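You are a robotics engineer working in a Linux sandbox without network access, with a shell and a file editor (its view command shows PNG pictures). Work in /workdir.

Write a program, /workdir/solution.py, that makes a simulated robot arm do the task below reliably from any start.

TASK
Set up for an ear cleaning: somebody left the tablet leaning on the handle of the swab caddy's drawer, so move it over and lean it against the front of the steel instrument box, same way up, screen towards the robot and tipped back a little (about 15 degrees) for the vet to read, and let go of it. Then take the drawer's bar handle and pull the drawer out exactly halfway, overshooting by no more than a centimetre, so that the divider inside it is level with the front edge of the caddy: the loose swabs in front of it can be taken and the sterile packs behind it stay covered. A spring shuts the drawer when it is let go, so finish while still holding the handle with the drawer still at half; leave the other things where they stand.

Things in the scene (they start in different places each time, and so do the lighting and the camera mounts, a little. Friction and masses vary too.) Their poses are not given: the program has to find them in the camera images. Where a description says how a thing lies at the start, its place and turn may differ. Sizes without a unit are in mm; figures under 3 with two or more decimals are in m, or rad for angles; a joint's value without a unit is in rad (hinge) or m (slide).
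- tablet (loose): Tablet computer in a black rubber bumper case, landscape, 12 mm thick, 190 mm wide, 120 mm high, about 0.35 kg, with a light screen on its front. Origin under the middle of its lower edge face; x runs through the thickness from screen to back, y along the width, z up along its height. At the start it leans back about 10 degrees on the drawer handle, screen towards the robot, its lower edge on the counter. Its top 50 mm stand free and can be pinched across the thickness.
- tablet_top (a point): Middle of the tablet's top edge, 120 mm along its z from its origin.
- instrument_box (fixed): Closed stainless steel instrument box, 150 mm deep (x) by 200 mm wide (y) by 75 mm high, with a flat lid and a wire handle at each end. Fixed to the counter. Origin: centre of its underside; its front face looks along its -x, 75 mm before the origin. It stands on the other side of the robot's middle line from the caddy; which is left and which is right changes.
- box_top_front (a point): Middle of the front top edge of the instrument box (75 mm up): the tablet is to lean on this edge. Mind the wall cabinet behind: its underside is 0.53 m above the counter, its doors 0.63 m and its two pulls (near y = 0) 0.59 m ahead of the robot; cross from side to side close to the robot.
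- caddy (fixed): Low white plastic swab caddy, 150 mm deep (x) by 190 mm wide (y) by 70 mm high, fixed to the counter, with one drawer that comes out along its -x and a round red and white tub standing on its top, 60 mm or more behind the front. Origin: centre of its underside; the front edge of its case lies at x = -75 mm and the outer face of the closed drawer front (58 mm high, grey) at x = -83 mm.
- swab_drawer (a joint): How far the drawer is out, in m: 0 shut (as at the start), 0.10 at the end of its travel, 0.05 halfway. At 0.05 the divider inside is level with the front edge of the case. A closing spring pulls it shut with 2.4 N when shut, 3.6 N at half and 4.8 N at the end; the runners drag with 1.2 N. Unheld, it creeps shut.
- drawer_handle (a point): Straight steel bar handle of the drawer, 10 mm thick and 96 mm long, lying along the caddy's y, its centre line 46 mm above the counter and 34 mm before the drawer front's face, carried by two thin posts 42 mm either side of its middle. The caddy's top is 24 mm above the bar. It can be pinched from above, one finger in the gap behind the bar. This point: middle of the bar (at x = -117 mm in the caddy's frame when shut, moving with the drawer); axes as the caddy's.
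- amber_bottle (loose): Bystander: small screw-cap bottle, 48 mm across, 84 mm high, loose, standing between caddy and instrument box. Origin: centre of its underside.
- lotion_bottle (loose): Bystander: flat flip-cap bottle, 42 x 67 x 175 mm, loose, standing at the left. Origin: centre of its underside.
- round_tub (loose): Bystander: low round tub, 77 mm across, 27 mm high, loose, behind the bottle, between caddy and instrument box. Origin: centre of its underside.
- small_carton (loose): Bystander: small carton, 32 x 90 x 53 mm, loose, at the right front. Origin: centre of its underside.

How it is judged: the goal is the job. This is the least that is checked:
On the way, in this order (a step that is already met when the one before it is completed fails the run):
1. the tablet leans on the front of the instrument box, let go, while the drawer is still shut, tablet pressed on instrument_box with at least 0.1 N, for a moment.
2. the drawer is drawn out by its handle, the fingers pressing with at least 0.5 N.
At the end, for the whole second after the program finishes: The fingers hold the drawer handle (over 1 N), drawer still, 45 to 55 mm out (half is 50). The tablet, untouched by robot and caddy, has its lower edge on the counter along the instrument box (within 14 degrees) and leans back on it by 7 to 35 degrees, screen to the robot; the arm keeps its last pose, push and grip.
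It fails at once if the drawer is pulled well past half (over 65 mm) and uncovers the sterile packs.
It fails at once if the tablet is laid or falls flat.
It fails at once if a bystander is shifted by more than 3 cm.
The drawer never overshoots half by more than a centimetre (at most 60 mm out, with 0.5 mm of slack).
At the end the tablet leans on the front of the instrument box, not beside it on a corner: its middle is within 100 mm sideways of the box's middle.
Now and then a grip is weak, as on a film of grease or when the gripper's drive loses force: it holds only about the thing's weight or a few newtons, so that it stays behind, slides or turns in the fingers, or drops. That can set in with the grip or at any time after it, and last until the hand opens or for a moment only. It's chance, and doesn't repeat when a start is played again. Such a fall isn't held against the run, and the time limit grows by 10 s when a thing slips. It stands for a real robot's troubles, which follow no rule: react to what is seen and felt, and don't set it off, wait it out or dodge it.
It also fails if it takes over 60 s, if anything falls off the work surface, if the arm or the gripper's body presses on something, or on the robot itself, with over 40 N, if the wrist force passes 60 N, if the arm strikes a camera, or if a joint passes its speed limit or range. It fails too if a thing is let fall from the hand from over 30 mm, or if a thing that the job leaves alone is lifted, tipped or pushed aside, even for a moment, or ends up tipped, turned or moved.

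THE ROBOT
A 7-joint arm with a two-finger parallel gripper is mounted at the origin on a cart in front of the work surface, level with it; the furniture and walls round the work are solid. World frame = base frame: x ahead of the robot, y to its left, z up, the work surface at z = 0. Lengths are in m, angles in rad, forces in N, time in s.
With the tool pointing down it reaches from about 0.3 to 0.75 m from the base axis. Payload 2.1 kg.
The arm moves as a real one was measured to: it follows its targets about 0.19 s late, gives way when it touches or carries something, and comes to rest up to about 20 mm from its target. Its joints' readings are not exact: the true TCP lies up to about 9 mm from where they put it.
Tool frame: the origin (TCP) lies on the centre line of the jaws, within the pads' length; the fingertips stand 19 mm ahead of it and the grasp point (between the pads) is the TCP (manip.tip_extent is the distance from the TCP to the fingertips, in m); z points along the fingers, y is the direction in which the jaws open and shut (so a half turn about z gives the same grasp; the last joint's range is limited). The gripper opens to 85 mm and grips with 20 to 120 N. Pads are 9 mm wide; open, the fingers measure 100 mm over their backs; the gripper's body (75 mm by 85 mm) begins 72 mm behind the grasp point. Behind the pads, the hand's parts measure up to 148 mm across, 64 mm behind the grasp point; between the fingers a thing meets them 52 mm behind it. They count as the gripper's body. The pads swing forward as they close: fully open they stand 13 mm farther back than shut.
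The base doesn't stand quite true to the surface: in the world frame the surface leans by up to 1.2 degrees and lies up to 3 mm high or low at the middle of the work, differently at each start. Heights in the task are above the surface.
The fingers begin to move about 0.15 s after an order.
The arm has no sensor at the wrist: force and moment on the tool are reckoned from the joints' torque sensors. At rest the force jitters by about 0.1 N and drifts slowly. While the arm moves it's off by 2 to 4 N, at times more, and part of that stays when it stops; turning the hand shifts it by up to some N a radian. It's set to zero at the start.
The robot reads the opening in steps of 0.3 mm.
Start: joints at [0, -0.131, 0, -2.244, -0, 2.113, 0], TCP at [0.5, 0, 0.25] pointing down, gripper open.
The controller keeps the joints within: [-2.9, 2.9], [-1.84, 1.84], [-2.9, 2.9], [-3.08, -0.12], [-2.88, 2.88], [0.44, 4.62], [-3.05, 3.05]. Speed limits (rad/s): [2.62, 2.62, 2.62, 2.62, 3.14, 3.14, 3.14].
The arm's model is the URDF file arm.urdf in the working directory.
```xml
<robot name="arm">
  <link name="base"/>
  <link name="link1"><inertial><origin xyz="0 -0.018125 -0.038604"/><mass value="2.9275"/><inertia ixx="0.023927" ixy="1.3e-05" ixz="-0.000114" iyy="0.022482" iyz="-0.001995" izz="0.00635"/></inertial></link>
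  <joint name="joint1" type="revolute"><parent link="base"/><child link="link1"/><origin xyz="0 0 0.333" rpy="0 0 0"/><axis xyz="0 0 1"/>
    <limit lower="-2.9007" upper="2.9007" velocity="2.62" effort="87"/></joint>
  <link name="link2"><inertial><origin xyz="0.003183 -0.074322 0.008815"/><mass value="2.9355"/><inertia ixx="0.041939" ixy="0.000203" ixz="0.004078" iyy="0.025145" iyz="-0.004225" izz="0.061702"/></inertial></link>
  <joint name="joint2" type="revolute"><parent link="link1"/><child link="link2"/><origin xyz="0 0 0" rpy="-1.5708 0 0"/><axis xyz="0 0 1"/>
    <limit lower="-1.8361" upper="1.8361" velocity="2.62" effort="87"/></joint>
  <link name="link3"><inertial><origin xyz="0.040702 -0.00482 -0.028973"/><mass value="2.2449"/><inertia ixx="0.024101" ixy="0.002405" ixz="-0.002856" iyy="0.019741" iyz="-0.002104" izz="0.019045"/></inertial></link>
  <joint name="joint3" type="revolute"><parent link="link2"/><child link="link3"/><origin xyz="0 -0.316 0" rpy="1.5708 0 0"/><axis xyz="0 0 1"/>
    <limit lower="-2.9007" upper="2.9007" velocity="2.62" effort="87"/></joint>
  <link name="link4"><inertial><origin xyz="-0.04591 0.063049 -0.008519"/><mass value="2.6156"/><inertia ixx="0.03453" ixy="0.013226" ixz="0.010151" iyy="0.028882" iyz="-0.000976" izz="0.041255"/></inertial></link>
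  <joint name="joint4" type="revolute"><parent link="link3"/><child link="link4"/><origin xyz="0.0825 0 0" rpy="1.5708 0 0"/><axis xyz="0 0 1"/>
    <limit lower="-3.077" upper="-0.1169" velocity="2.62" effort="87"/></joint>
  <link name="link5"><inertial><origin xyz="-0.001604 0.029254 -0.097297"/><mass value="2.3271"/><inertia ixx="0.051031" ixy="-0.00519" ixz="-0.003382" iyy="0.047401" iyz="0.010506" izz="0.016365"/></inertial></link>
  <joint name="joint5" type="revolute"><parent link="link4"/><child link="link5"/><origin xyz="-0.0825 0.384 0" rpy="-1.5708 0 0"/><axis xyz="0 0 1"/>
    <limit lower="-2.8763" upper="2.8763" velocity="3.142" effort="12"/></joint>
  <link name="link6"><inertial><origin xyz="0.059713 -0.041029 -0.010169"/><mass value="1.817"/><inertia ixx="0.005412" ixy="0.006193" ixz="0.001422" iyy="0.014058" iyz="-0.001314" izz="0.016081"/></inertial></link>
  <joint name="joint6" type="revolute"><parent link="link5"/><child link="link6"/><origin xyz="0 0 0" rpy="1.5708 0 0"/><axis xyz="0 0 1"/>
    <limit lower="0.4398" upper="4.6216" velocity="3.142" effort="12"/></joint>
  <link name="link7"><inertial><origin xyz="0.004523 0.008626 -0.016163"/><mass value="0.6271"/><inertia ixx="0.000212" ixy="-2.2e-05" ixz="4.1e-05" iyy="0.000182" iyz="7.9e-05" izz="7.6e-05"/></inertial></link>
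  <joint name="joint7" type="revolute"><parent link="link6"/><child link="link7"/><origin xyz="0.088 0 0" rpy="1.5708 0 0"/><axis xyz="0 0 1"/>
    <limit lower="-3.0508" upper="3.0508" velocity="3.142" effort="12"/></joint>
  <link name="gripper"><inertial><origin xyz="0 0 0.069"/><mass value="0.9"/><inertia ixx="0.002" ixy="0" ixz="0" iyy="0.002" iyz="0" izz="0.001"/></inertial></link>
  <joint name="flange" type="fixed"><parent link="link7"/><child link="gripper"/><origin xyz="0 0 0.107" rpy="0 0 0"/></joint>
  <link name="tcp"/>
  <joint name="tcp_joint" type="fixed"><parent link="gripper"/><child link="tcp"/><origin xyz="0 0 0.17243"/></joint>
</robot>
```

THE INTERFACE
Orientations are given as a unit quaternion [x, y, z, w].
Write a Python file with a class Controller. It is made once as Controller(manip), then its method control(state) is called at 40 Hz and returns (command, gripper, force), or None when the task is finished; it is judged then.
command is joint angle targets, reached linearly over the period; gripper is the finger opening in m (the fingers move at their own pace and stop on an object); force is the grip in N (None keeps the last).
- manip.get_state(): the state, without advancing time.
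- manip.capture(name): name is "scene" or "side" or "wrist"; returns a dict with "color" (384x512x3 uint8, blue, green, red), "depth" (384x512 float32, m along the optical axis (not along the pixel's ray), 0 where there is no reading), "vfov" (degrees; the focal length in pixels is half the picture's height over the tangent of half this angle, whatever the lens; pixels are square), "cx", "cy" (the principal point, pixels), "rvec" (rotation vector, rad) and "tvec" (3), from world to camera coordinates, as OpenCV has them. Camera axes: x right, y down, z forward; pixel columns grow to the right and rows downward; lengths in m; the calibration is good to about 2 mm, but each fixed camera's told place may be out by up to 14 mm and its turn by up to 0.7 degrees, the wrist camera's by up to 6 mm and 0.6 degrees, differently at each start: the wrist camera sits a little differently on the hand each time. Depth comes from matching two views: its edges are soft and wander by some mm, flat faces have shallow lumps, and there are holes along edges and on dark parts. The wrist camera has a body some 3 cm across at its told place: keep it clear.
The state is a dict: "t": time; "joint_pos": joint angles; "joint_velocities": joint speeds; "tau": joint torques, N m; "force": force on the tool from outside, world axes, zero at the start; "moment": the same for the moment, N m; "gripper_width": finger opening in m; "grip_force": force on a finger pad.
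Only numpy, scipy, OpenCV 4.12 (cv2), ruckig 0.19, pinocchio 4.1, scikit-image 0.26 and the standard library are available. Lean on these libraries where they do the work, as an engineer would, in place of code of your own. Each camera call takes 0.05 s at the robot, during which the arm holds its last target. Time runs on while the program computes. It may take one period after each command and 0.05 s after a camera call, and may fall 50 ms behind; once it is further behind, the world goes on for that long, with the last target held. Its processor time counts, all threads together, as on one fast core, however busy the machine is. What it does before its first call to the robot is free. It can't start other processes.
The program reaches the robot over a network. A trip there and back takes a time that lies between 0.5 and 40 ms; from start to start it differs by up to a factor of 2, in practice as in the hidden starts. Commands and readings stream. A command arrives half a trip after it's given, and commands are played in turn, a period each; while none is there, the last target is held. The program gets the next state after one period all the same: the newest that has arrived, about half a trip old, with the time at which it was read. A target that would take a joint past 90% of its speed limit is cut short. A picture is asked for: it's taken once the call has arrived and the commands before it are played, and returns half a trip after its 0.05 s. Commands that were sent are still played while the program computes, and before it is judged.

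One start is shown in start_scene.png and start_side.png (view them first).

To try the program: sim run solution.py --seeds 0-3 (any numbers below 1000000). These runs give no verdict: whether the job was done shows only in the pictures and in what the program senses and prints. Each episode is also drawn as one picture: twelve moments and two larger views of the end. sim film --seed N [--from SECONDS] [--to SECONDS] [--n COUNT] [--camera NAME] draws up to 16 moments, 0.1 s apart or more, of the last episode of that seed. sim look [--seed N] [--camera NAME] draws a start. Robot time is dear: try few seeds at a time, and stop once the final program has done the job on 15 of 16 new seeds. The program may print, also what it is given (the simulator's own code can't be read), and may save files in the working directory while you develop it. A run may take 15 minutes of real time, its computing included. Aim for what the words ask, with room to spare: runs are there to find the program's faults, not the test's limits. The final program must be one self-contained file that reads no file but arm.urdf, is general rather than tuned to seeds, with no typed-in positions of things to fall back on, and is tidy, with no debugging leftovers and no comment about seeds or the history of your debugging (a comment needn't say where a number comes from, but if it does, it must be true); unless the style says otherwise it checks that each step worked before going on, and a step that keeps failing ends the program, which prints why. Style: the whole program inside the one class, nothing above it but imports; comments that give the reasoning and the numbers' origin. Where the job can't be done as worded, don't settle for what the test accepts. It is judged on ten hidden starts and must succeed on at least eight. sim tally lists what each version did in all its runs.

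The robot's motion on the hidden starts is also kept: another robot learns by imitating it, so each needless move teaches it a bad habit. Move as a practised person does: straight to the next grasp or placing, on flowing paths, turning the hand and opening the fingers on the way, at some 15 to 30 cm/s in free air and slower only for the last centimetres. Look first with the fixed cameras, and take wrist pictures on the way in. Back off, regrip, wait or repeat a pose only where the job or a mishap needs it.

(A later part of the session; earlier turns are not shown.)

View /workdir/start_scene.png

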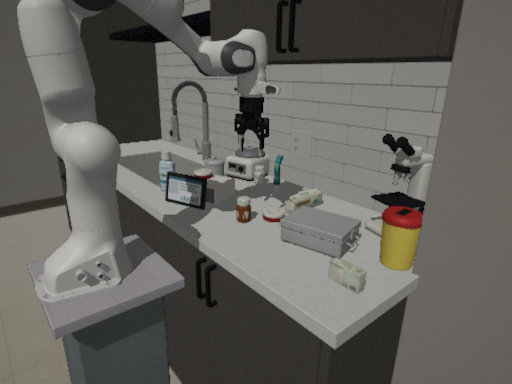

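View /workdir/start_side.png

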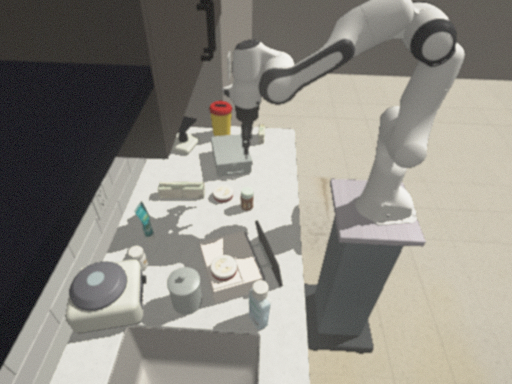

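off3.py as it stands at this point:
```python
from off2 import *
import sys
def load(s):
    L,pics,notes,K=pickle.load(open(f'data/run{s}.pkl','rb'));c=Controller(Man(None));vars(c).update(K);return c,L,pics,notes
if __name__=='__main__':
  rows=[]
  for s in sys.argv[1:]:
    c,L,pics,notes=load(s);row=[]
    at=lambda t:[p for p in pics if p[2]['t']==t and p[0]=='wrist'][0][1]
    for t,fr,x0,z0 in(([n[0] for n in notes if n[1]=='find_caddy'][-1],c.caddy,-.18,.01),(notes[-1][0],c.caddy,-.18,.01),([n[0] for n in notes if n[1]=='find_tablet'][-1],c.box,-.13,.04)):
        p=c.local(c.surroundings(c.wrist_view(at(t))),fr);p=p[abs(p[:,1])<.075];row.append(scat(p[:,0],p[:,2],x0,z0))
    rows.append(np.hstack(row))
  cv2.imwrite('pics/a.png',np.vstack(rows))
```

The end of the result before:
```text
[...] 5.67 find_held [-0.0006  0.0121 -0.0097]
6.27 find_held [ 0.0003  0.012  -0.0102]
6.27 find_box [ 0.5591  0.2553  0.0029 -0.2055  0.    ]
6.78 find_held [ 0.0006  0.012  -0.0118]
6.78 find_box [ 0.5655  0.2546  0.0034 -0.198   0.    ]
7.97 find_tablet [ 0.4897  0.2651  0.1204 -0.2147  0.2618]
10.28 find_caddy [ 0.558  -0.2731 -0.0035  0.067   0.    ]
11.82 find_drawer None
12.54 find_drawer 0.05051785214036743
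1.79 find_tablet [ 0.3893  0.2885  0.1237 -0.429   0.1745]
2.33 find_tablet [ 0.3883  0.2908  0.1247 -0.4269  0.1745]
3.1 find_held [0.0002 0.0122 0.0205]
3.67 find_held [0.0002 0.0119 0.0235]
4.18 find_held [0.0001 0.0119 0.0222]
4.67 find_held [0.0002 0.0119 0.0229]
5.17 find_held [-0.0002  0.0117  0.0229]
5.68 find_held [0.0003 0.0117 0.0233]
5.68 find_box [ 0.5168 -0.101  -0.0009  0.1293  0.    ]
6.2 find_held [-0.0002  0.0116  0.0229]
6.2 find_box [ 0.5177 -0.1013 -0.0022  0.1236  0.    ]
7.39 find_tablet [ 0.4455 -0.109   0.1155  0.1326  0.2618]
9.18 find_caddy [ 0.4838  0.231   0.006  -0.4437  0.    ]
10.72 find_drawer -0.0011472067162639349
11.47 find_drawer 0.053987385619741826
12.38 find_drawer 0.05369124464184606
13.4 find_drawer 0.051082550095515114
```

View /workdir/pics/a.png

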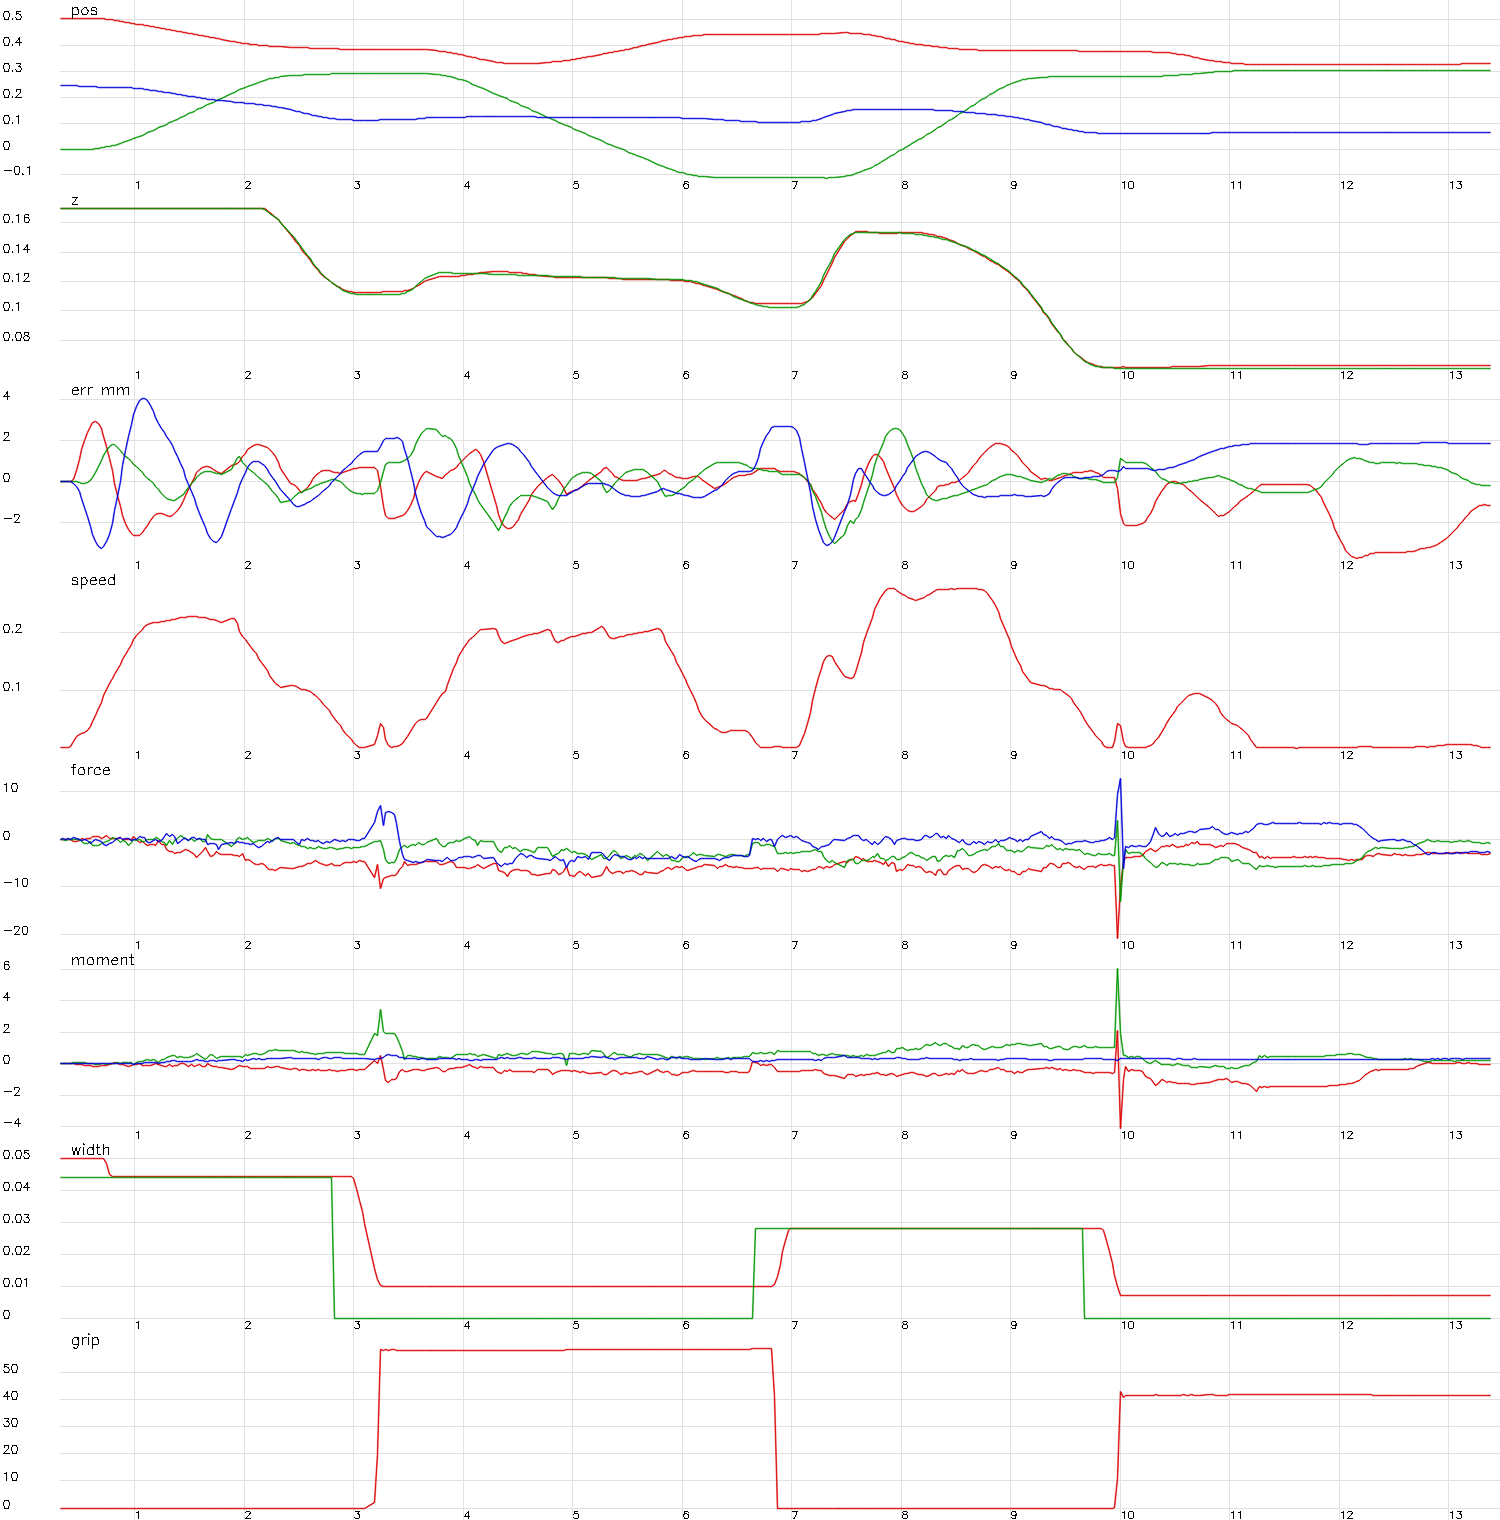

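```bash
cd /workdir; cat > off7.py <<'E'
from off3 import *
for s in sys.argv[1:]:
    c,L,pics,notes=load(s);at=lambda t:[p for p in pics if p[2]['t']==t and p[0]=='wrist'][0][1]
    print(s,c.side,c.mount_error*1000)
    for t in [n[0] for n in notes if n[1]=='find_held'][:3]:
        cl=c.wrist_view(at(t))[1];k=c.clear_of_hand(cl)&(abs(cl[:,1])<.018)&(abs(cl[:,2])<.035)
        print('  ',np.array(c.fit_ridge(cl[k]@c.hand_axes().T))*1000)
    cl=c.wrist_view(pics[-1][1])[1];k=(cl[:,0]<-.016)&(cl[:,0]>-.033)&(abs(cl[:,1])<.012)&(abs(cl[:,2])<.02);print('  bar',np.median(cl[k]@c.hand_axes().T,axis=0)*1000)
    g=np.array([l['grip_force'] for l in L])>0
    for i in np.nonzero(g[1:]&~g[:-1])[0]:
        d=L[i+5]['hand'][:3,3]-L[i-1]['hand'][:3,3];print('  jolt',(d@c.axes(L[i]['plan']))*1000)
E
python3 off7.py 0 2 3 4 6 7
```

```text
0 1.0 [ 2.924  -2.3793 -2.0217]
   [ -1.72    12.316    4.6978  22.3707 -95.1147]
   [ -0.493   11.7586  -8.6541  21.2385 -94.852 ]
   [  0.2197  11.6835   3.9901  19.5243 -95.1899]
  bar [  0.414  -24.8908  -5.0449]
  jolt [-2.8173  0.3527  0.1597]
  jolt [-2.5327 -0.0982  0.0915]
2 1.0 [ 4.3456 -1.5791  0.6237]
   [ -1.0583  11.7578  -1.7172   5.0439 -94.5097]
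   [ -0.0269  11.3869  -3.9485   4.7143 -94.4855]
   [ -0.0084  11.4386  -3.5347   5.1814 -94.5072]
  bar [  0.1527 -24.6137  -5.3812]
  jolt [-1.5737  0.1787  0.0867]
  jolt [-1.7989 -0.116   0.0019]
3 -1.0 [-0.3624 -0.6717 -2.6479]
   [ -1.0549  12.3477  -1.0768 -10.5434  95.5658]
   [-0.3129 11.7937  4.1464 -7.249  95.5865]
   [-0.7898 11.8892  8.2091 -7.1229 95.6214]
  bar [ 0.0342 24.0463 -4.4827]
  jolt [-1.7726 -0.4501  0.0742]
  jolt [-0.3783 -0.0325  0.1398]
4 1.0 [-0.8887 -0.2343  4.0122]
   [ -0.3685  11.3254   1.9287  14.6286 -92.6473]
   [ -0.2794  11.5165   4.8063  16.0326 -92.6082]
   [ -0.5257  11.4112   1.3961  15.2908 -92.6324]
  bar [ -0.3215 -24.4451  -5.1196]
  jolt [-0.6793  0.2251  0.1744]
  jolt [-0.9423 -0.1636  0.0452]
6 1.0 [-0.0097 -2.372  -3.8345]
   [ -0.057   10.4548  -2.5402  19.0237 -93.5349]
   [  0.1929  10.4553  -0.3764  18.5832 -93.4564]
   [ -0.0763  10.6563  -4.1645  20.9183 -93.1772]
  bar [  0.0122 -24.9704  -5.9892]
  jolt [-1.0569  0.1436  0.0498]
  jolt [-1.2099 -0.0597  0.0307]
7 -1.0 [ 0.0478  0.8855 -2.2047]
   [ -0.1818  11.5337  -5.0234 -20.7     97.4653]
   [ -0.2789  11.4734  -2.9461 -19.3688  97.498 ]
   [ -0.207   11.4395  -4.6812 -19.2467  97.4172]
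  bar [ 0.4833 24.6545 -5.3258]
  jolt [-1.1416  0.0012  0.1196]
  jolt [-2.2212  0.1274 -0.2639]
```

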